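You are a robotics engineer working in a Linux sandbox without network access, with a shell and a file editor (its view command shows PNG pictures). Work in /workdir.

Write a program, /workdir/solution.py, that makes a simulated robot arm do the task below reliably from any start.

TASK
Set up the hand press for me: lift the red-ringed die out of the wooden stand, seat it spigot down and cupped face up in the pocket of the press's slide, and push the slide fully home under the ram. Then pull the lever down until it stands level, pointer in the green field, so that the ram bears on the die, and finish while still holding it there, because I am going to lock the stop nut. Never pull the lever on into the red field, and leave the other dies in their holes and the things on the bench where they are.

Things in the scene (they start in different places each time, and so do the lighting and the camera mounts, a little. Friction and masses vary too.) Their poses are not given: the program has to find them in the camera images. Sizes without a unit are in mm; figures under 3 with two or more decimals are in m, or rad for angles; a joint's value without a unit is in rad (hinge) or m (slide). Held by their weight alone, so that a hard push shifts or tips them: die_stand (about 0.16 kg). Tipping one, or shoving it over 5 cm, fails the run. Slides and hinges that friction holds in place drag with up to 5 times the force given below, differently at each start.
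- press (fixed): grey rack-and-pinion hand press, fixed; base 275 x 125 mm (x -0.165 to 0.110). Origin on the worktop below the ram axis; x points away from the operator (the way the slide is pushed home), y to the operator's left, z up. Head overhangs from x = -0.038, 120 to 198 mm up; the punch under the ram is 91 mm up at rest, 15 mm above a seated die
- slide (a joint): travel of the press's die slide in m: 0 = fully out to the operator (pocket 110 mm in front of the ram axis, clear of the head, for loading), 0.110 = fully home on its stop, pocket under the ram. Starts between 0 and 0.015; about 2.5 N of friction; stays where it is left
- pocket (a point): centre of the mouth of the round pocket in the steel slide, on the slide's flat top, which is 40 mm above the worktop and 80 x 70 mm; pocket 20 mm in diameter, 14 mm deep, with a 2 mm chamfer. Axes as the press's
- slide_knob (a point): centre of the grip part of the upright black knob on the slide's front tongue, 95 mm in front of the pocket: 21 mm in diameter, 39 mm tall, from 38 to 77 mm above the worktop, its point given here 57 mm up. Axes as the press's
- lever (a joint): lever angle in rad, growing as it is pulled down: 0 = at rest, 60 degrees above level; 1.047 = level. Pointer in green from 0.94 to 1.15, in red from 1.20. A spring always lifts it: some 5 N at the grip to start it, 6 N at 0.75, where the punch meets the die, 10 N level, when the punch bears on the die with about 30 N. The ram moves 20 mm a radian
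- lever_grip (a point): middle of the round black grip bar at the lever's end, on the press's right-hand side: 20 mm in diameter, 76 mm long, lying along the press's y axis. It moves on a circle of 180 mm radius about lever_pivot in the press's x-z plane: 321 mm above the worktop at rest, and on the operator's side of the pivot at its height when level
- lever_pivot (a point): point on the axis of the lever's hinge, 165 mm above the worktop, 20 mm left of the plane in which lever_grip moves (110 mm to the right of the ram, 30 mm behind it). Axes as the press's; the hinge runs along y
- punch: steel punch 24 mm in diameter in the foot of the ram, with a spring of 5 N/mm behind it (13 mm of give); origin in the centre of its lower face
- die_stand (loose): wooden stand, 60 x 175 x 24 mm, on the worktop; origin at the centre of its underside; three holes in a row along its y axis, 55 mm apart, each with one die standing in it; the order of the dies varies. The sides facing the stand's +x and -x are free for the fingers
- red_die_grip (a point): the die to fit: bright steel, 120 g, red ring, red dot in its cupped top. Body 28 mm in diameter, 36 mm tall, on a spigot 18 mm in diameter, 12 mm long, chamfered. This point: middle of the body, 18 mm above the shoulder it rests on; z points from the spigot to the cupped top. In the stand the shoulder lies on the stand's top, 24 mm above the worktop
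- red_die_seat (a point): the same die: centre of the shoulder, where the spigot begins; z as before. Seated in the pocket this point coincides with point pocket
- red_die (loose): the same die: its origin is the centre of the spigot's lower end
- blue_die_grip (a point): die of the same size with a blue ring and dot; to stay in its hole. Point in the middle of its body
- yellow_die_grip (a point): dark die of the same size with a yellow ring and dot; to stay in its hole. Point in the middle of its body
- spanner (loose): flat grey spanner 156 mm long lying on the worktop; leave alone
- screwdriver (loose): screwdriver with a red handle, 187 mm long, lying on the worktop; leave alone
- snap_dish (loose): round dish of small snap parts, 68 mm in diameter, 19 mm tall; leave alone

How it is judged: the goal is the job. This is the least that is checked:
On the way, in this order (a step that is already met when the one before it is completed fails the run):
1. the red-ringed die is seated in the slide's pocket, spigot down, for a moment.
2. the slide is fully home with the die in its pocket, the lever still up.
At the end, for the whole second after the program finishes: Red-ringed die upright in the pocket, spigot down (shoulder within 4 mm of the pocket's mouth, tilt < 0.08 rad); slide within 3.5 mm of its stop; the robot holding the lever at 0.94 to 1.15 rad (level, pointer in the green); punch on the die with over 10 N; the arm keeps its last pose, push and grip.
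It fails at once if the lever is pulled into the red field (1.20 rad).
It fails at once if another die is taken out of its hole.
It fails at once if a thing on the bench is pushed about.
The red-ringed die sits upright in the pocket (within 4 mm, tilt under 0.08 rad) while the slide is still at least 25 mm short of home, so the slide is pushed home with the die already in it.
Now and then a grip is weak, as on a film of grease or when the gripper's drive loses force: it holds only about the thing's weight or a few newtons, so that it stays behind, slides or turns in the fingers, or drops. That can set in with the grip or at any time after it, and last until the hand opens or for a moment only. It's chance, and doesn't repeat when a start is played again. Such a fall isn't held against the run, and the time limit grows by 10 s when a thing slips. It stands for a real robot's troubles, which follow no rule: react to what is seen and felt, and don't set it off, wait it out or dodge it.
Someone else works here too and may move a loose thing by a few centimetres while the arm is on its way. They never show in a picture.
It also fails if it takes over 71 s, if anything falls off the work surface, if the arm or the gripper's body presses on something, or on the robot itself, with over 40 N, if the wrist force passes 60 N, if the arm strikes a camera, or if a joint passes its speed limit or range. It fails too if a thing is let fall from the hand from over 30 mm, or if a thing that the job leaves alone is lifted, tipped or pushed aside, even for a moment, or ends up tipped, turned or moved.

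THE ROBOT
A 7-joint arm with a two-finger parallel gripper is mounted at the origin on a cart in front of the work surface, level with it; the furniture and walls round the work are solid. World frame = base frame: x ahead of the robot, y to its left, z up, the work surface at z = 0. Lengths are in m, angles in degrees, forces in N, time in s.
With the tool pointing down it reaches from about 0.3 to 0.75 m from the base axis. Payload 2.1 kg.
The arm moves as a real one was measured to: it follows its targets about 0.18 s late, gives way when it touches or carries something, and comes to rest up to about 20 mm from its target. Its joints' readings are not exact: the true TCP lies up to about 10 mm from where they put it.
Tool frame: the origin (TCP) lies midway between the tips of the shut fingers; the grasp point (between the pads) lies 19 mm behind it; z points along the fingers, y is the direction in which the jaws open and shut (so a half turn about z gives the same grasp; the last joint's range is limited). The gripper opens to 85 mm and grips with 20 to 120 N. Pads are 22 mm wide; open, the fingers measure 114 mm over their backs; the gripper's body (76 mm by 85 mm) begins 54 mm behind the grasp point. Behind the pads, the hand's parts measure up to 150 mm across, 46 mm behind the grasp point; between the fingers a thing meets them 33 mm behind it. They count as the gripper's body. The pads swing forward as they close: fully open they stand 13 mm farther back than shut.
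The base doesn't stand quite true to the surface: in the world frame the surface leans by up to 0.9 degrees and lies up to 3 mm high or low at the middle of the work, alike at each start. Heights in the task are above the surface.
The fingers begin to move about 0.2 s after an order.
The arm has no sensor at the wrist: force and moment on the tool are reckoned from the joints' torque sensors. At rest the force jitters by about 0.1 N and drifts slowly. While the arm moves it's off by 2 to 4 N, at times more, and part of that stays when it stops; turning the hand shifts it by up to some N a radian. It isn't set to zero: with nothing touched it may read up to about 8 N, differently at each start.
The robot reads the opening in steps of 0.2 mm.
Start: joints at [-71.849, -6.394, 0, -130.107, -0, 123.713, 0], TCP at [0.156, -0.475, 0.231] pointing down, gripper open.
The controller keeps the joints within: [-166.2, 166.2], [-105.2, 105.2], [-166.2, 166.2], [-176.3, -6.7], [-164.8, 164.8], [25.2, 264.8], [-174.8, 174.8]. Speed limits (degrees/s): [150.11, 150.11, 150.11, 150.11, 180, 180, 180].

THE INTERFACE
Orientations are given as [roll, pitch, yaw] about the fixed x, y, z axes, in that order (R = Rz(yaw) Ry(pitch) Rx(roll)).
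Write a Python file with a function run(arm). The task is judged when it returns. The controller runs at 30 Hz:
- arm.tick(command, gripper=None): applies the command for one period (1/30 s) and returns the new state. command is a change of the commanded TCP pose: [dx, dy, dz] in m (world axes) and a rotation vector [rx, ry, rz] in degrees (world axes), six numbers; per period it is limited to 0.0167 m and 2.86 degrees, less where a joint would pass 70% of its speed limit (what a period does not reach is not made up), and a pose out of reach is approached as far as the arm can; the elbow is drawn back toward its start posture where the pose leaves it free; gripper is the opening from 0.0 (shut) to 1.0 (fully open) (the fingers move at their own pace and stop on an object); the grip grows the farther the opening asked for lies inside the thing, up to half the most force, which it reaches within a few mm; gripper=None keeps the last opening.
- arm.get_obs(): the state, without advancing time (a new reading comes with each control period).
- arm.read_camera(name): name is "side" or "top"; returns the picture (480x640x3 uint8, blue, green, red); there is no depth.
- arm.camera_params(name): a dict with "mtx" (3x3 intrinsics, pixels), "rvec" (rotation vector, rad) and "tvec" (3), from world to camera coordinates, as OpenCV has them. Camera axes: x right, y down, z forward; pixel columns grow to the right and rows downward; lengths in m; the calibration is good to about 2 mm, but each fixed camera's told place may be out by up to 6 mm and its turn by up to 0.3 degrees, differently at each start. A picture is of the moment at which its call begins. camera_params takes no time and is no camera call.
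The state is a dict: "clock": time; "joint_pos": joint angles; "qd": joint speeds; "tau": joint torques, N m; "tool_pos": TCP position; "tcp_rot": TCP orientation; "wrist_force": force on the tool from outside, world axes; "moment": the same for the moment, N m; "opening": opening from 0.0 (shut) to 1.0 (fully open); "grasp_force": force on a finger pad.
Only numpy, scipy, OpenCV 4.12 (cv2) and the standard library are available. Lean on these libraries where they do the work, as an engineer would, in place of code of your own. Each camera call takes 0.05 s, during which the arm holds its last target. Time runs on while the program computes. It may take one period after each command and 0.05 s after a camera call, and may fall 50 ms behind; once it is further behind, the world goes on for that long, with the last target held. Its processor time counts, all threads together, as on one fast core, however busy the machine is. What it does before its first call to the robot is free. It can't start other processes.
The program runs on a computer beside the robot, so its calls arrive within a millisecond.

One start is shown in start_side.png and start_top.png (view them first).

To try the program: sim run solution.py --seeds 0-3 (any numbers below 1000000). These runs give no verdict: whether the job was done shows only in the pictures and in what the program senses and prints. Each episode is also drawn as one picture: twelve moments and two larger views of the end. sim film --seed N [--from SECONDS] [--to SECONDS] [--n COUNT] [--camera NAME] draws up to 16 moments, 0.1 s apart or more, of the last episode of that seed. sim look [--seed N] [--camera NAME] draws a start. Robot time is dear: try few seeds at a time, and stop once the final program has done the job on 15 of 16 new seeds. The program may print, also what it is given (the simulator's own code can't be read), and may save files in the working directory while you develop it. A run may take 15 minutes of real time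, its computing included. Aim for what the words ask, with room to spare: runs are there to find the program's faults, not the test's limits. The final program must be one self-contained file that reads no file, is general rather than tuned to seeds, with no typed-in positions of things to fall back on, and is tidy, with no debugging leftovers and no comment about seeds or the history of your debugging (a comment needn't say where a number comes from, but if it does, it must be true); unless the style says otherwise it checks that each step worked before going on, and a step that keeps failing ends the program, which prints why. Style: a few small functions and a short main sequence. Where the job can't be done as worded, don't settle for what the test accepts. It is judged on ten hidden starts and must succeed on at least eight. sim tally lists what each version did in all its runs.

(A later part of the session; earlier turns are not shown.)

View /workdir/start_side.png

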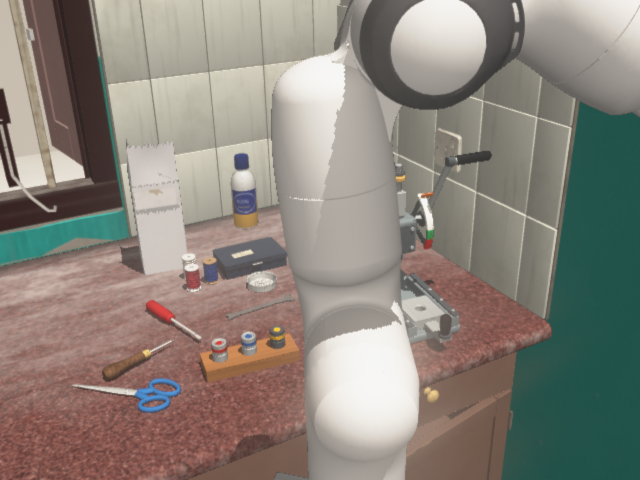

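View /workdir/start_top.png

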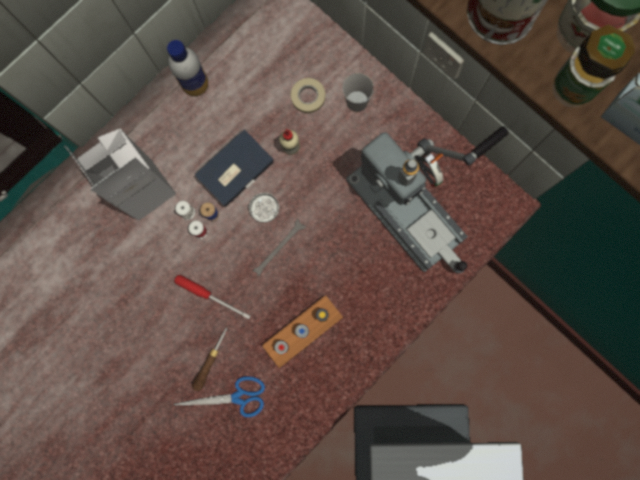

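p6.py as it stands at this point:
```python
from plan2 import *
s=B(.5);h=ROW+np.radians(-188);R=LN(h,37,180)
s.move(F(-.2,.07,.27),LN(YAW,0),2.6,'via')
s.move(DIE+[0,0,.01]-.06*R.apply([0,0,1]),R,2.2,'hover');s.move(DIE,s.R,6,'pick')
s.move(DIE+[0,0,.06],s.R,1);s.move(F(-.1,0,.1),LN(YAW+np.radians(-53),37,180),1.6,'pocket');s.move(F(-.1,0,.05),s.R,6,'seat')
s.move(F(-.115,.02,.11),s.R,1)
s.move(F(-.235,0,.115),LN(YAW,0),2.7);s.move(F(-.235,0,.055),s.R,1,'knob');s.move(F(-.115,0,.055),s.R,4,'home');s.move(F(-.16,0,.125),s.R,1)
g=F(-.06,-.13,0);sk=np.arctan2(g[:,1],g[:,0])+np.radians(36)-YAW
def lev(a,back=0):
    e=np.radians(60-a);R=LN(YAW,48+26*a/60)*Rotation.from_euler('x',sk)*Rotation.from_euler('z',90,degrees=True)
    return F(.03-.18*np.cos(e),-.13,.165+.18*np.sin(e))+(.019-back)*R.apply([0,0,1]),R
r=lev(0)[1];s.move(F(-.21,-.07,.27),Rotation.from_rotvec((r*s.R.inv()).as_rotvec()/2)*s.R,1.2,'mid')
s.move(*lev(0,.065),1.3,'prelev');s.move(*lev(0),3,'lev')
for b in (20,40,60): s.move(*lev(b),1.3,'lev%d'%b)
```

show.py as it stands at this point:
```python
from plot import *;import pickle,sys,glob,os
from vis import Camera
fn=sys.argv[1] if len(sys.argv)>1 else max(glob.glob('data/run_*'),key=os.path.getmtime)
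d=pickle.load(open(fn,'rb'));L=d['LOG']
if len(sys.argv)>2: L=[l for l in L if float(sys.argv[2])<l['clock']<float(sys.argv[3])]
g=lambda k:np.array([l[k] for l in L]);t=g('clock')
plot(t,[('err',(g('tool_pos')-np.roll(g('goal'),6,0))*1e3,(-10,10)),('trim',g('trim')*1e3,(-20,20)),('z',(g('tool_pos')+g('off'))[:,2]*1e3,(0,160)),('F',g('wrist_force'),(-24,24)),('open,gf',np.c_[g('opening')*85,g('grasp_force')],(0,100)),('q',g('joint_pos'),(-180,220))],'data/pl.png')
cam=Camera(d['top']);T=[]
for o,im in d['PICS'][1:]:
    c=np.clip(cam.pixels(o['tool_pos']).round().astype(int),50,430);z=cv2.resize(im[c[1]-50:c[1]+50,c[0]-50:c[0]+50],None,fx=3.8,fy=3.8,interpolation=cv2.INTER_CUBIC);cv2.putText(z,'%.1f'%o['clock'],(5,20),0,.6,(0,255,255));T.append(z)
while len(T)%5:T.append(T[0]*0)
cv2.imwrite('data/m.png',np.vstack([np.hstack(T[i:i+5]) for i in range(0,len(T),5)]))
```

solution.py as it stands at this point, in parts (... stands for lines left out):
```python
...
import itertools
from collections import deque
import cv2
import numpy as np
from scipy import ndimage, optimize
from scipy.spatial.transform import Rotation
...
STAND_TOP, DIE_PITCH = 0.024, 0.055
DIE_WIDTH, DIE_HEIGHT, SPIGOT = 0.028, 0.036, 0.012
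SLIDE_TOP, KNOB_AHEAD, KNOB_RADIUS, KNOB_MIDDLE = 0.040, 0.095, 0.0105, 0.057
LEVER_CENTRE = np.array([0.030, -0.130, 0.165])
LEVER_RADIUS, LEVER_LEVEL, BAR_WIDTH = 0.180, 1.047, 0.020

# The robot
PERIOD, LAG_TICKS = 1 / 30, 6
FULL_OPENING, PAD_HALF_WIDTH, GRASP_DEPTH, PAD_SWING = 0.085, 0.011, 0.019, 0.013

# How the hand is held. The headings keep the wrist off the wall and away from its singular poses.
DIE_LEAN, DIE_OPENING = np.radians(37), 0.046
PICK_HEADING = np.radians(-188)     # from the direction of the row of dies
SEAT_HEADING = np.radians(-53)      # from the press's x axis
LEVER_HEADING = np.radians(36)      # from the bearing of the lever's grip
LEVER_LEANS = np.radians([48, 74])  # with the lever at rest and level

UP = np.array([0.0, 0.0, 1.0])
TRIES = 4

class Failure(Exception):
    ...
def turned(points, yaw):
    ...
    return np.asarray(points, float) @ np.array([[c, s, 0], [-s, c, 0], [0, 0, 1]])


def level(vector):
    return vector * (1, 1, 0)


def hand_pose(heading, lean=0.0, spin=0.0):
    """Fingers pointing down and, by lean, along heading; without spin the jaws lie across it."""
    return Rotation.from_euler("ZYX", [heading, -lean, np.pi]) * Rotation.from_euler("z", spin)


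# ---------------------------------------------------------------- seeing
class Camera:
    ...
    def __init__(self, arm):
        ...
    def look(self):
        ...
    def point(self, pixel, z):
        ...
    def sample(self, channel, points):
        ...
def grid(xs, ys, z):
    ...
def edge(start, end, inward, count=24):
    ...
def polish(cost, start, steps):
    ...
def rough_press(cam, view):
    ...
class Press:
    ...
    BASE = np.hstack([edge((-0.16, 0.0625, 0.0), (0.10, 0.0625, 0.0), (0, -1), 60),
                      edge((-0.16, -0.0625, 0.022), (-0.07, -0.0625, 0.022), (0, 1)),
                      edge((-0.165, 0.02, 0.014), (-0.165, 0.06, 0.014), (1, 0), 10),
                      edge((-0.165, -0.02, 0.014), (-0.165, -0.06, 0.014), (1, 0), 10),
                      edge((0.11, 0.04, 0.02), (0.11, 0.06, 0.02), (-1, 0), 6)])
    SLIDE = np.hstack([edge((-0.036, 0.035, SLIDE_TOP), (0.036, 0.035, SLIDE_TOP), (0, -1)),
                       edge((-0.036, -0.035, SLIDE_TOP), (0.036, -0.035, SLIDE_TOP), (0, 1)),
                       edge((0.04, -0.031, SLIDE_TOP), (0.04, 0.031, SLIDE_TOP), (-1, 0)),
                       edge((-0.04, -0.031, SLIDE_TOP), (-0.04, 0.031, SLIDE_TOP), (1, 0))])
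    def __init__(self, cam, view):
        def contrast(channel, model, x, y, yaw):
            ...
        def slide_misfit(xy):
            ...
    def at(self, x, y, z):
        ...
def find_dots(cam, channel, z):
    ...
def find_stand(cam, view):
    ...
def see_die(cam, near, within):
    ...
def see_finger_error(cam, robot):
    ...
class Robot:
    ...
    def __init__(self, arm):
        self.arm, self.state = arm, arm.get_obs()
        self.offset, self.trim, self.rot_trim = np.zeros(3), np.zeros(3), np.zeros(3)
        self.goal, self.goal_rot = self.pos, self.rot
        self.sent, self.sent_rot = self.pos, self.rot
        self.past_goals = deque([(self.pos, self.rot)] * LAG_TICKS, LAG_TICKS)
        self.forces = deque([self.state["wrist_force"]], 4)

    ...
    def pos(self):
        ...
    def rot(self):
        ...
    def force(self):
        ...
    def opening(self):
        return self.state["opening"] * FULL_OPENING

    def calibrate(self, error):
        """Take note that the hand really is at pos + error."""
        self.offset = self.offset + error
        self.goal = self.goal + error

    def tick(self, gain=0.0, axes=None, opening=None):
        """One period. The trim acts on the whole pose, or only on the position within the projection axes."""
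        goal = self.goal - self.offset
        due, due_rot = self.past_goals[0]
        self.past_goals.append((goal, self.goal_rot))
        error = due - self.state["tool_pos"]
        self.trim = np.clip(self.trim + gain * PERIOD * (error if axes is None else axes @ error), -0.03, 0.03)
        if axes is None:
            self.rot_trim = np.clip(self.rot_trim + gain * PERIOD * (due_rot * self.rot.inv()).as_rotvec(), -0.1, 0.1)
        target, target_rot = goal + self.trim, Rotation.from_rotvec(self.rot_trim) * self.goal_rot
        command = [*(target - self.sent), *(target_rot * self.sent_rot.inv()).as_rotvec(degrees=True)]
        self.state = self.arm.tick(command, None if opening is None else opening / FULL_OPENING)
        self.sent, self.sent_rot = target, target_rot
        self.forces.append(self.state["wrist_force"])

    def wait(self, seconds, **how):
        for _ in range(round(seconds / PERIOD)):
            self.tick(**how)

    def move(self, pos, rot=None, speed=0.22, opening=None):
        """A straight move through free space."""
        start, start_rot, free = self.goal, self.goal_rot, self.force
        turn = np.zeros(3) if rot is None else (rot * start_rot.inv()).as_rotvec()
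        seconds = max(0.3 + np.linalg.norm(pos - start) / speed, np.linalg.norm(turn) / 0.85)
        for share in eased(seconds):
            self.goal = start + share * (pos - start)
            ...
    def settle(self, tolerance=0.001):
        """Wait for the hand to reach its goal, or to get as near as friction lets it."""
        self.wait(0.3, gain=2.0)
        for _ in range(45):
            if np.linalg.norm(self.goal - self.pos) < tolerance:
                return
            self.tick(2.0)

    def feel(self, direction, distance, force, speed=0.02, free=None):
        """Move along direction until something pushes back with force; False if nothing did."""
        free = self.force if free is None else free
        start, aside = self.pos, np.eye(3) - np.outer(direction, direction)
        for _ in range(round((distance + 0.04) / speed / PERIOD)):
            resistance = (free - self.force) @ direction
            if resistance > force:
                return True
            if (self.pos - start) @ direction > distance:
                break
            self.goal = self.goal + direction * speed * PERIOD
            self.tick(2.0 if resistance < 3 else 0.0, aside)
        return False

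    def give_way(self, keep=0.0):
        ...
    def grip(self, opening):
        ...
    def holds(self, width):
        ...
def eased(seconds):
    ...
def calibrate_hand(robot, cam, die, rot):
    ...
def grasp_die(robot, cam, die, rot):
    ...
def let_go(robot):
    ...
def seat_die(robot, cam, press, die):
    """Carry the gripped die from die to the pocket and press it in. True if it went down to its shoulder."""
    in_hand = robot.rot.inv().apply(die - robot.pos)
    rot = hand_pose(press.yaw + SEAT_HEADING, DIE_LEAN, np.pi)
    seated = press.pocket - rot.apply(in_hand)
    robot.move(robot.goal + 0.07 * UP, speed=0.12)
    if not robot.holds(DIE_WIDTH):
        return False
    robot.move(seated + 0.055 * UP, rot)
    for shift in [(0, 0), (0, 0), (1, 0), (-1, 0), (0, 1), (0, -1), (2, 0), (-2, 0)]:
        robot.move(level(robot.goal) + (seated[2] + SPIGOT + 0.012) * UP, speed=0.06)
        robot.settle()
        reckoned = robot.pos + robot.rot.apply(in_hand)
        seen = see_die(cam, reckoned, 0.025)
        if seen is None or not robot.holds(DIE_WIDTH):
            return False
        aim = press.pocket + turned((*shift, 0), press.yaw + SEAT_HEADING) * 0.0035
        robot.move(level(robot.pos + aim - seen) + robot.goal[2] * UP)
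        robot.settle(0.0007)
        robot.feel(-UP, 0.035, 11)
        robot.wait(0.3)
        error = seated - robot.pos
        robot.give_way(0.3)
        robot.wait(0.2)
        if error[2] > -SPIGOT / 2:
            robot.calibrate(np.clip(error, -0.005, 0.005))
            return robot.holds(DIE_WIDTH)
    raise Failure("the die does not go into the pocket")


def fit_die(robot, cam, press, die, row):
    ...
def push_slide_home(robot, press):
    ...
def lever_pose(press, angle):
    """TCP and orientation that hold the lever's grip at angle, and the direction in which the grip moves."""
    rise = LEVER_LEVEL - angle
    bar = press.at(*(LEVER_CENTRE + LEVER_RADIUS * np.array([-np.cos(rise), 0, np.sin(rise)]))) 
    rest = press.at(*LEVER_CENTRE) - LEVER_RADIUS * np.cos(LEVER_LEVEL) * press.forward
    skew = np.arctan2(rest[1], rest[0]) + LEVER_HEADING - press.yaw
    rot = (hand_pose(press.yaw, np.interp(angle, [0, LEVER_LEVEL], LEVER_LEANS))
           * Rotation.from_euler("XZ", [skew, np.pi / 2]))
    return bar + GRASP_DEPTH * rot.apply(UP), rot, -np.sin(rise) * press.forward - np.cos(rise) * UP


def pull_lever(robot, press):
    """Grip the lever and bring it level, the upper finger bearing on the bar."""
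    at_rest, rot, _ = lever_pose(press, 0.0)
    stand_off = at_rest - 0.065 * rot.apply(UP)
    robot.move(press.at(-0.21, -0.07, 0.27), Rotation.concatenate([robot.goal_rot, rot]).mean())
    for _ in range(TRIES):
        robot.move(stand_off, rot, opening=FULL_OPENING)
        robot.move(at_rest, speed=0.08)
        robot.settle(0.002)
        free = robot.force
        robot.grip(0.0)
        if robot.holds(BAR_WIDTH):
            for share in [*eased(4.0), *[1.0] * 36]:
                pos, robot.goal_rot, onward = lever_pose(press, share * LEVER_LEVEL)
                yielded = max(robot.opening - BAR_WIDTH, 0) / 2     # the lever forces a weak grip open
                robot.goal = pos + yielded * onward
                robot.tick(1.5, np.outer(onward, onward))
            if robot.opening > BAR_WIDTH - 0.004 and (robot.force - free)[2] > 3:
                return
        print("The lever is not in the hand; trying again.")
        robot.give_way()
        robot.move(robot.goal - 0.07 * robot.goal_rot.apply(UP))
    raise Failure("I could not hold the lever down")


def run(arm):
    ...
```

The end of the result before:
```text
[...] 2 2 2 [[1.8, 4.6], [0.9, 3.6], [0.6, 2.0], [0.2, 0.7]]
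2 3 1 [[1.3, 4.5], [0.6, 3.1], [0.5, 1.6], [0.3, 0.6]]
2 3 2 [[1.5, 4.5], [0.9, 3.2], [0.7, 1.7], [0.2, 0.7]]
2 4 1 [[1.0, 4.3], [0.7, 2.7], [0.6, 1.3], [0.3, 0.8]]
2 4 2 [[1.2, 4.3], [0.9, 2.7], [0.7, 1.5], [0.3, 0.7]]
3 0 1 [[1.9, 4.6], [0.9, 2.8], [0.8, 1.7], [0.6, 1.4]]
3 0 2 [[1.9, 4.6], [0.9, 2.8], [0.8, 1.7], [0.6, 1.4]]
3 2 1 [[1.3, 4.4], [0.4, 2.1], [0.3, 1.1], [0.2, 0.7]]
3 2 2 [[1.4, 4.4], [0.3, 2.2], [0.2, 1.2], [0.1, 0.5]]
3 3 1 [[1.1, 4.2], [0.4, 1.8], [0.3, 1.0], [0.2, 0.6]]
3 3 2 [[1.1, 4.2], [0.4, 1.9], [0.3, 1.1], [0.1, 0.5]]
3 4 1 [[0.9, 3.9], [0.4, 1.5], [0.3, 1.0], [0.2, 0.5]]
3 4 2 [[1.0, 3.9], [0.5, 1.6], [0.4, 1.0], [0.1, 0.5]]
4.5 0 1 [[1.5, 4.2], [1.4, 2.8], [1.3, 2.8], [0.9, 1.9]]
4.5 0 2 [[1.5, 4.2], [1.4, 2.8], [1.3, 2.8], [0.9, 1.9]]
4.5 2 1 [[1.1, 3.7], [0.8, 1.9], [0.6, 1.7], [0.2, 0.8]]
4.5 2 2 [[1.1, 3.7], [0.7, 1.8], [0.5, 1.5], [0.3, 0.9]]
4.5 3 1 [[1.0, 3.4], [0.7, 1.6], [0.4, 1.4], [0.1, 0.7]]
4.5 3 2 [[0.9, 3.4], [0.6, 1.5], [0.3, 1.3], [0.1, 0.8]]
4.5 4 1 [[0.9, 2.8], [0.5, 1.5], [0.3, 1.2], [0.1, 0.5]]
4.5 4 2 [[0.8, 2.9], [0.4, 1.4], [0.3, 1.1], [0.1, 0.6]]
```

```bash
cd /workdir; python3 - <<'E'
s=open('solution.py').read()
def rep(a,b):
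    global s
    assert a in s,a
    s=s.replace(a,b)
a=s.index('    def tick(');b=s.index('    def wait(')
s=s[:a]+'''    def tick(self, gain=0.0, axes=None, opening=None):
        """One period. Feedback acts on the whole pose, or only on the position within the projection axes."""
        goal = self.goal - self.offset
        due, due_rot = self.past_goals[0]
        self.past_goals.append((goal, self.goal_rot))
        error = due - self.state["tool_pos"]
        if axes is None:
            rot_error = (due_rot * self.rot.inv()).as_rotvec()
            self.rot_trim = capped(self.rot_trim + min(gain, 2) * PERIOD * rot_error, 0.15)
        else:
            error = axes @ error
        if gain:
            self.trim = capped(self.trim + gain * PERIOD * error, 0.06)
            self.nudge = 0.004 * np.tanh(error / 0.0015)        # about what it takes to break the friction
        step = capped(goal + self.trim + self.nudge - self.sent, 0.015)
        turn = capped((Rotation.from_rotvec(self.rot_trim) * self.goal_rot * self.sent_rot.inv()).as_rotvec(), 0.049)
        self.state = self.arm.tick([*step, *np.degrees(turn)], None if opening is None else opening / FULL_OPENING)
        self.sent, self.sent_rot = self.sent + step, Rotation.from_rotvec(turn) * self.sent_rot
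        self.forces.append(self.state["wrist_force"])

'''+s[b:]
rep("self.offset, self.trim, self.rot_trim = np.zeros(3), np.zeros(3), np.zeros(3)","self.offset, self.trim, self.nudge, self.rot_trim = np.zeros((4, 3))")
rep('''def hand_pose(''','''def capped(vector, limit):
    return vector * limit / max(np.linalg.norm(vector), limit)


def hand_pose(''')
rep("self.wait(0.3, gain=2.0)\n        for _ in range(45)","self.wait(0.3, gain=FINE_GAIN)\n        for _ in range(30)")
rep("self.tick(2.0)\n","self.tick(FINE_GAIN)\n")
rep("self.tick(2.0 if resistance < 3 else 0.0, aside)","self.tick(FINE_GAIN if resistance < 4 else 0.0, aside)")
rep("PERIOD, LAG_TICKS = 1 / 30, 6","PERIOD, LAG_TICKS, FINE_GAIN = 1 / 30, 6, 3.5")
rep("np.radians(-53)","np.radians(-62)")
rep("robot.move(seated + 0.055 * UP, rot)","robot.move(seated + 0.055 * UP, rot, speed=0.18)")
rep('''        reckoned = robot.pos + robot.rot.apply(in_hand)
        seen = see_die(cam, reckoned, 0.025)
        if seen is None or not robot.holds(DIE_WIDTH):
            return False
''','''        if not robot.holds(DIE_WIDTH):
            return False
        reckoned = robot.pos + robot.rot.apply(in_hand)
        seen = see_die(cam, reckoned, 0.025)
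        seen = reckoned if seen is None else seen
''')
rep("robot.feel(-UP, 0.035, 11)","robot.feel(-UP, 0.035, 10)")
rep('''        if robot.holds(BAR_WIDTH):
''','''        if robot.holds(BAR_WIDTH):
            jaws = rot.apply((0, 1, 0))
            robot.calibrate(capped(jaws * ((at_rest - robot.pos) @ jaws), 0.01))    # the bar has centred the hand
''')
rep("robot.tick(1.5, np.outer(onward, onward))","robot.tick(2.0, np.outer(onward, onward))")
rep("np.sin(rise)]))) \n","np.sin(rise)])))\n")
open('solution.py','w').write(s)
E
sed -i 's/radians(-53)/radians(-62)/;s/180),1.6,/180),1.9,/' p6.py; OMP_NUM_THREADS=1 python3 p6.py | sed -n 4,6p
cat solution.py tail.py > dbg.py; sim run dbg.py --seeds 3-6
```

```text
pocket  lim   33 vel   65 wall 0.29 z 0.28 sv 0.051 los 0.11   21:  40   11:  20  -32: -17 -138:-127 -110: -66  157: 179  -74: -56 q2<0: 0
seat    lim   39 vel   16 wall 0.29 z 0.27 sv 0.053 los 0.10  -18:  31   18:  25  -17:  16 -134:-123 -120: -75  157: 167  -60: -49 q2<0: 0
knob    lim   28 vel   66 wall 0.21 z 0.28 sv 0.084 los 0.04  -15:  14    5:  16   -8:   5 -148:-131   -2:   3  147: 153  -55: -25 q2<0: 0
seed 3: ran (41.12 s, 0.08 s of it while the program computed)
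  peaks (forces smoothed over 0.04 s; joint_speed as a share of its limit): {'wrist_N': 25.33, 'joint_speed': 0.37}
  printed:
    The die is seated, the slide is home and I am holding the lever level.
    5.3 calibrate [-6.9, -9.3, 0.0] | 5.3 see_die [-0.0, 0.0] | 6.2 see_die [-0.0, -0.0] | 8.8 feel (True, [377.0, 321.2, 27.2], [1.0, -3.8, 7.0]) | 8.8 see_die [-0.1, 2.3] | 8.8 calibrate [0.0, 0.0, 1.5] | 10.4 grip (26.2, 59) | 10.4 see_die [-0.3, 2.0] | 14.8 see_die [5.4, 3.9] | 18.4 feel (True, [565.7, 18.2, 53.1], [-4.7, -3.9, 9.5]) | 18.9 calibrate [4.4, 4.1, -2.3] | 19.5 grip (45.9, 0) | 20.3 see_die [0.1, 0.0] | 26.8 feel (False, [539.3, 8.8, 57.0], [-8.8, -6.0, 5.7]) | 28.9 feel (True, [555.6, 21.9, 57.9], [-18.6, -13.4, 10.3]) | 30.0 push_slide_home maxx -113.8 | 34.5 grip (18.9, 59) | 34.5 calibrate [-0.1, -0.1, -0.2] | 39.7 pull_lever ([-1.1, -0.5, 0.9], [4.5, 4.5, 17.9], 18.5)
    data/run_220129354.pkl
seed 4: ran (55.12 s, 0.05 s of it while the program computed)
  peaks (forces smoothed over 0.04 s; joint_speed as a share of its limit): {'wrist_N': 11.87, 'joint_speed': 0.27}
  printed:
    Stopped: the die does not go into the pocket.
    5.5 calibrate [-12.9, -0.9, 0.0] | 5.5 see_die [0.0, 0.0] | 6.5 see_die [-0.1, 0.1] | 9.0 feel (True, [404.4, 308.6, 27.9], [1.8, -0.6, 5.4]) | 9.0 see_die [0.7, 0.9] | 9.0 calibrate [0.0, 0.0, 0.7] | 10.6 grip (26.2, 59) | 10.6 see_die [-0.5, 0.1] | 14.8 see_die [-0.9, 3.5] | 18.4 feel (True, [609.5, 69.1, 57.1], [-3.4, 2.6, 7.4]) | 20.2 see_die [-1.3, 3.2] | 22.4 feel (True, [608.9, 68.1, 68.6], [-2.4, 4.4, 8.0]) | 24.8 see_die [-1.1, 3.2] | 27.4 feel (True, [612.8, 66.0, 69.0], [-2.9, 4.0, 8.7]) | 29.8 see_die [-1.6, 3.4] | 32.9 feel (True, [606.1, 69.9, 68.7], [-3.6, 4.3, 6.5]) | 34.5 see_die [-1.5, 3.5] | 38.2 feel (True, [611.2, 70.0, 57.2], [-2.7, 3.5, 7.7]) | 40.8 see_die [-1.2, 3.4] | 43.4 feel (True, [610.7, 65.3, 68.9], [-4.3, 3.3, 7.5]) | 45.0 see_die [-1.0, 3.1] | 47.6 feel (True, [615.6, 64.3, 69.2], [-4.3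, 2.7, 7.3]) | 50.0 see_die [-1.5, 3.3] | 53.2 feel (True, [604.1, 71.7, 68.8], [-3.3, 2.2, 7.9])
    data/run_220196815.pkl
seed 5: ran (42.28 s, 0.07 s of it while the program computed)
  peaks (forces smoothed over 0.04 s; joint_speed as a share of its limit): {'wrist_N': 25.28, 'joint_speed': 0.28}
  printed:
    The die is seated, the slide is home and I am holding the lever level.
    5.3 calibrate [-9.5, -1.0, 0.0] | 5.4 see_die [-0.0, 0.0] | 6.9 see_die [-0.0, 0.0] | 9.2 feel (True, [386.1, 327.5, 27.6], [2.5, -5.4, 5.8]) | 9.3 see_die [-0.4, 0.5] | 9.3 calibrate [0.0, 0.0, 1.1] | 10.9 grip (26.2, 60) | 10.9 see_die [-3.7, 0.9] | 16.1 see_die [1.4, 0.4] | 19.7 feel (True, [599.2, 81.1, 53.7], [-7.2, -4.3, 8.9]) | 20.2 calibrate [1.6, 0.6, -3.3] | 20.7 grip (45.9, 0) | 21.5 see_die [-0.0, -0.1] | 28.2 feel (False, [574.2, 70.6, 58.5], [-8.4, -11.2, 5.6]) | 30.2 feel (True, [589.4, 79.8, 59.3], [-19.0, -17.6, 11.6]) | 31.2 push_slide_home maxx -116.1 | 35.7 grip (19.1, 57) | 35.7 calibrate [1.3, 0.8, 1.7] | 40.9 pull_lever ([-1.5, 5.6, 1.1], [2.1, 0.5, 13.0], 18.7)
    data/run_220144263.pkl
seed 6: ran (41.07 s, 0.2 s of it while the program computed)
  peaks (forces smoothed over 0.04 s; joint_speed as a share of its limit): {'wrist_N': 24.95, 'joint_speed': 0.31}
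  printed:
    The die is seated, the slide is home and I am holding the lever level.
    5.3 calibrate [-8.0, -3.0, 0.0] | 5.4 see_die [-0.1, 0.0] | 7.3 see_die [-0.0, 0.0] | 9.6 feel (True, [458.4, 252.3, 28.8], [-5.1, -1.1, 8.8]) | 9.6 see_die [3.0, -1.4] | 9.6 calibrate [-0.0, -0.0, -0.2] | 11.2 grip (26.2, 59) | 11.3 see_die [2.9, -2.3] | 15.1 see_die [3.3, 0.9] | 18.6 feel (True, [597.1, 47.5, 52.0], [-8.5, -3.9, 11.0]) | 19.1 calibrate [3.6, 1.2, -1.5] | 19.6 grip (45.9, 0) | 20.4 see_die [-1.4, -0.2] | 26.9 feel (False, [562.3, 28.9, 56.9], [-16.5, -3.4, 7.8]) | 28.6 feel (True, [577.1, 39.1, 57.7], [-24.4, -10.1, 10.6]) | 29.7 push_slide_home maxx -116.0 | 34.4 grip (18.9, 58) | 34.4 calibrate [1.2, 0.8, 1.6] | 39.6 pull_lever ([-0.9, -2.0, 1.1], [1.5, 5.6, 18.5], 18.7)
    data/run_220139363.pkl
seed 3 drawn, picture: /workdir/pics/film_8_3.png
seed 4 drawn, picture: /workdir/pics/film_8_4.png
seed 5 drawn, picture: /workdir/pics/film_8_5.png
seed 6 drawn, picture: /workdir/pics/film_8_6.png
4 run
```

```bash
cd /workdir; python3 show.py data/run_220196815.pkl 8 28; cat > det.py <<'E'
import pickle,sys,numpy as np
from scipy.spatial.transform import Rotation
np.set_printoptions(precision=1,suppress=True,linewidth=200)
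d=pickle.load(open(sys.argv[1],'rb'));L=d['LOG']
for l in L[::int(sys.argv[4]) if len(sys.argv)>4 else 4]:
    if float(sys.argv[2])<l['clock']<float(sys.argv[3]): print('%.2f'%l['clock'],(l['tool_pos']+l['off'])*1e3,(l['goal']+l['off'])*1e3,l['trim']*1e3,l['tcp_rot'],l['wrist_force'],'%.1f %.0f'%(l['opening']*85,l['grasp_force']))
E
python3 det.py data/run_220196815.pkl 10.2 10.8; python3 det.py data/run_220196815.pkl 14.5 22.8
```

View /workdir/data/pl.png

View /workdir/data/m.png

```text
10.28 [399.9 313.   33.1] [402.3 311.   33.6] [-0.9  0.8  6.1] [179.8  37.  124.2] [ 0.6  2.5 -0.7] 37.7 0
10.42 [399.7 313.4  33.7] [402.3 311.   33.6] [-0.9  0.8  6.1] [179.8  37.  124.1] [ 0.7  2.1 -2. ] 26.2 59
10.55 [399.7 313.2  33.8] [402.3 311.   33.6] [-0.9  0.8  6.1] [179.7  37.  124. ] [ 0.7  3.  -1.8] 26.2 59
10.73 [400.5 312.3  34.1] [402.3 311.   38.1] [-0.6  0.6  6.1] [179.7  37.  123.8] [-0.1  5.  -3.1] 26.2 59
14.60 [605.9  68.7  72.8] [606.8  71.3  73.8] [6.9 1.1 6. ] [-179.    36.8  147.6] [ 0.3  2.7 -0.9] 26.0 62
14.78 [607.4  73.2  73.9] [606.9  71.2  73.8] [7.2 1.9 6.3] [-179.6   36.9  147.3] [-0.6  1.6 -2. ] 26.0 62
14.92 [607.9  74.4  74.2] [607.4  69.3  73.8] [7.  1.5 6.3] [-179.8   37.   147.1] [ 0.1  2.8 -2.2] 26.0 62
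15.05 [608.5  69.2  74.2] [607.9  68.   73.8] [6.9 1.3 6.2] [-179.9   37.3  146.9] [-0.3  3.3 -2.1] 26.0 62
15.18 [608.9  65.1  74. ] [607.9  68.   73.8] [6.3 2.2 6. ] [-179.8   37.4  146.6] [ 0.1  4.  -2.4] 26.0 62
15.32 [608.1  69.3  73.2] [607.9  68.   73.8] [5.9 3.  6. ] [-180.    37.2  146.8] [-0.2  3.1 -1.2] 26.0 62
15.45 [607.4  72.6  72.4] [607.9  68.   73.8] [6.  1.5 6.5] [179.9  37.1 146.9] [-0.5  4.  -1. ] 26.0 63
15.58 [608.1  67.5  72.3] [607.9  68.   73.8] [6.1 0.1 7.2] [179.8  37.  146.4] [-1.2  4.7 -1.8] 26.0 63
15.72 [608.9  63.3  72.4] [607.9  68.   73.8] [5.8 1.3 7.8] [179.7  37.  145.9] [-0.6  3.7 -1.8] 26.0 63
15.85 [608.3  68.6  72.2] [607.9  68.   73.8] [5.4 2.8 8.5] [179.5  36.8 146.2] [-0.1  2.4 -1.4] 26.0 63
15.98 [607.7  74.   72.3] [607.9  68.   73.8] [5.3 1.3 9.2] [179.3  36.7 146.5] [-1.2  3.8 -4.2] 26.0 63
16.12 [608.4  70.3  73. ] [607.9  68.   73.8] [ 5.3 -1.1  9.8] [179.3  36.8 146.1] [-0.3  5.3 -3.2] 26.0 63
16.25 [609.2  64.9  73.3] [607.9  68.   73.8] [ 4.9 -1.2 10.1] [179.2  36.8 145.5] [-1.9  3.1 -3.7] 26.0 63
16.38 [608.6  66.3  72.8] [607.9  68.   73.1] [ 4.3  0.3 10.3] [179.3  36.7 145.7] [-0.1  2.8 -2.3] 26.0 63
16.52 [607.2  71.7  72. ] [607.9  68.   70.4] [ 4.2  0.1 10.3] [179.6  36.7 146.2] [ 0.4  3.7 -3.2] 26.0 63
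16.65 [607.2  70.9  71.9] [607.9  68.   67.8] [ 4.6 -1.9 10.3] [179.6  36.7 146.1] [ 0.2  4.2 -3.1] 26.0 63
16.78 [607.9  65.2  71.9] [607.9  68.   65.1] [ 4.8 -2.3 10.3] [179.7  36.8 145.8] [-0.4  3.4 -2.5] 26.0 63
16.92 [607.8  64.1  71.4] [607.9  68.   62.4] [ 4.7 -0.5 10.3] [179.8  36.8 145.8] [-0.3  3.  -1.9] 26.0 63
17.05 [606.2  69.6  69.2] [607.9  68.   59.8] [ 5.   0.4 10.3] [179.8  36.5 146.2] [-0.1  3.9 -2. ] 26.0 63
17.18 [606.   69.5  67.2] [607.9  68.   57.1] [ 5.9 -0.7 10.3] [-180.    36.6  146.4] [-0.8  2.9 -1.4] 26.0 63
17.32 [606.7  66.4  64.6] [607.9  68.   54.4] [ 6.7 -0.6 10.3] [-179.8   36.6  146.4] [-1.6  6.9 -0.4] 26.0 63
17.45 [607.   68.2  61.8] [607.9  68.   51.8] [ 7.2 -0.2 10.3] [-179.8   36.5  146.4] [ 0.8  3.8 -1. ] 26.0 63
17.58 [606.9  68.2  58.3] [607.9  68.   49.1] [ 7.6 -0.4 10.3] [-179.6   36.5  146.4] [ 0.1  4.8 -1.2] 26.0 63
17.72 [607.3  67.6  57.4] [607.9  68.   46.4] [ 8.  -0.3 10.3] [-179.6   36.7  146.4] [-2.8  4.3  2.2] 26.0 63
17.85 [607.3  67.7  57.4] [607.9  68.   43.8] [ 8.  -0.3 10.3] [-179.7   36.8  146.4] [-3.   4.2  3.3] 26.0 63
17.98 [607.3  67.7  57.3] [607.9  68.   41.1] [ 8.  -0.3 10.3] [-179.8   36.9  146.3] [-3.   4.1  4.5] 26.0 63
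18.12 [607.4  67.8  57.2] [607.9  68.   38.4] [ 8.  -0.3 10.3] [-179.9   37.1  146.3] [-2.2  3.5  5.9] 26.0 63
18.25 [608.   68.2  57.2] [607.9  68.   35.8] [ 8.  -0.3 10.3] [180.   37.2 146.3] [-3.5  2.6  6.3] 26.0 63
18.38 [609.   68.8  57.1] [607.9  68.   33.1] [ 8.  -0.3 10.3] [179.8  37.4 146.3] [-2.9  2.6  7.2] 26.0 64
18.52 [610.1  69.5  57.1] [607.9  68.   31.8] [ 8.  -0.3 10.3] [179.7  37.6 146.3] [-5.   2.8  8.3] 26.0 64
18.65 [611.1  70.1  57.1] [607.9  68.   31.8] [ 8.  -0.3 10.3] [179.6  37.7 146.3] [-5.6  2.9  8.3] 26.0 64
18.78 [611.6  70.3  57.1] [610.4  69.6  49.5] [ 8.  -0.3 10.3] [179.5  37.7 146.3] [-5.8  3.6  8.5] 26.0 64
18.92 [612.2  70.7  57.3] [610.4  69.6  49.5] [ 8.  -0.3 10.3] [179.3  37.7 146. ] [-5.3  2.2  4.1] 26.0 63
19.05 [612.7  70.8  57.3] [610.4  69.6  50.8] [ 7.8 -0.4  9.5] [179.1  37.6 145.6] [-4.5  3.1  4.5] 26.0 63
19.18 [612.7  70.8  57.3] [610.4  69.6  55.8] [ 7.5 -0.6  8.5] [179.1  37.6 145.6] [-4.4  3.4  4.4] 26.0 63
19.32 [612.7  70.8  57.4] [610.4  69.6  62.5] [ 7.2 -0.7  7.7] [179.   37.5 145.5] [-3.7  3.3  1.9] 26.0 63
19.45 [612.8  70.8  57.6] [610.4  69.6  69. ] [ 6.9 -0.9  7.6] [179.   37.4 145.5] [-2.9  3.4 -1.3] 26.0 63
19.58 [613.2  70.7  59.6] [610.4  69.6  73.2] [ 6.5 -1.1  8.3] [179.2  36.9 145.5] [-3.3  5.  -4.3] 26.0 63
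19.72 [613.5  70.6  65.6] [610.4  69.6  73.8] [ 5.6 -1.4 10.6] [179.4  36.8 145.7] [-2.5  4.1 -3.8] 26.0 63
19.85 [615.8  70.   73.5] [610.4  69.6  73.8] [ 3.9 -1.8 12.8] [179.4  37.2 145.7] [-1.1  3.2 -3.1] 26.0 63
19.98 [616.7  69.3  78.7] [610.4  69.6  73.8] [ 1.1 -1.8 11.8] [179.3  37.5 145.7] [ 0.7  3.9 -3.9] 26.0 63
20.12 [613.   70.1  76. ] [610.4  69.6  73.8] [-1.4 -1.8  9.8] [179.6  37.2 146. ] [ 0.3  4.3 -1.9] 26.0 63
20.30 [607.5  70.   71.3] [610.1  69.4  73.8] [-1.8 -2.   9.5] [-179.9   36.7  146.3] [ 1.5  2.7 -1.9] 26.0 63
20.43 [607.6  68.9  71.7] [608.7  68.4  73.8] [-1.4 -2.   9.8] [-179.9   36.7  146.2] [ 2.1  4.9 -2.2] 26.0 63
20.57 [608.4  68.5  73.7] [608.1  68.   73.8] [-1.  -1.9 10.1] [-180.    36.7  146.2] [ 0.4  3.5 -2.7] 26.0 63
20.70 [608.5  69.4  74.3] [608.1  68.   73.8] [-0.9 -2.1  9.9] [-180.    36.7  146.2] [-0.4  4.  -3.2] 26.0 63
20.83 [608.1  68.6  73.9] [608.1  68.   73.8] [-1.1 -2.7  9.7] [-180.    36.7  146.2] [ 0.3  3.5 -1.3] 26.0 63
20.97 [607.6  67.3  73.4] [608.1  68.   71.1] [-1.  -2.7  9.7] [-179.9   36.7  146.1] [-1.1  4.1 -2.1] 26.0 63
21.10 [607.5  68.   73.3] [608.1  68.   68.4] [-0.8 -2.4  9.7] [-179.9   36.6  146.1] [-2.1  4.6 -1.3] 26.0 63
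21.23 [607.3  69.   73.1] [608.1  68.   65.8] [-0.5 -2.6  9.7] [-179.9   36.6  146.3] [-0.5  2.8 -1.4] 26.0 63
21.37 [607.   67.6  71.9] [608.1  68.   63.1] [-0.1 -2.9  9.7] [-179.6   36.7  146.6] [ 0.1  4.8 -2.3] 26.0 63
21.50 [606.2  66.   69.4] [608.1  68.   60.4] [ 0.5 -2.3  9.7] [-179.2   36.6  146.8] [ 0.3  4.5 -2. ] 26.0 63
21.63 [606.1  67.   69.1] [608.1  68.   57.8] [ 1.4 -1.5  9.7] [-179.2   36.6  146.9] [-0.4  4.3  1.4] 26.0 63
21.77 [606.2  67.7  69. ] [608.1  68.   55.1] [ 1.4 -1.5  9.7] [-179.2   36.6  147. ] [-0.7  3.4  3.9] 26.0 63
21.90 [606.3  67.7  68.9] [608.1  68.   52.4] [ 1.4 -1.5  9.7] [-179.1   36.6  147.3] [-1.5  3.5  5.1] 26.0 63
22.03 [606.7  67.8  68.8] [608.1  68.   49.8] [ 1.4 -1.5  9.7] [-179.1   36.8  147.4] [-0.5  4.5  5.7] 26.0 63
22.17 [607.4  67.9  68.8] [608.1  68.   47.1] [ 1.4 -1.5  9.7] [-179.2   36.9  147.4] [-1.8  3.6  6.5] 26.0 63
22.30 [608.3  68.   68.7] [608.1  68.   44.4] [ 1.4 -1.5  9.7] [-179.3   37.1  147.4] [-2.3  4.3  7.3] 26.0 63
22.43 [609.1  68.1  68.6] [608.1  68.   42.4] [ 1.4 -1.5  9.7] [-179.3   37.3  147.4] [-3.1  4.1  8.7] 26.0 64
22.57 [609.5  68.1  68.5] [608.1  68.   42.4] [ 1.4 -1.5  9.7] [-179.4   37.4  147.3] [-4.   3.9  9.3] 26.0 64
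22.70 [609.5  68.1  68.5] [608.1  68.   42.4] [ 1.4 -1.5  9.7] [-179.4   37.4  147.3] [-4.   3.9  9. ] 26.0 64
```

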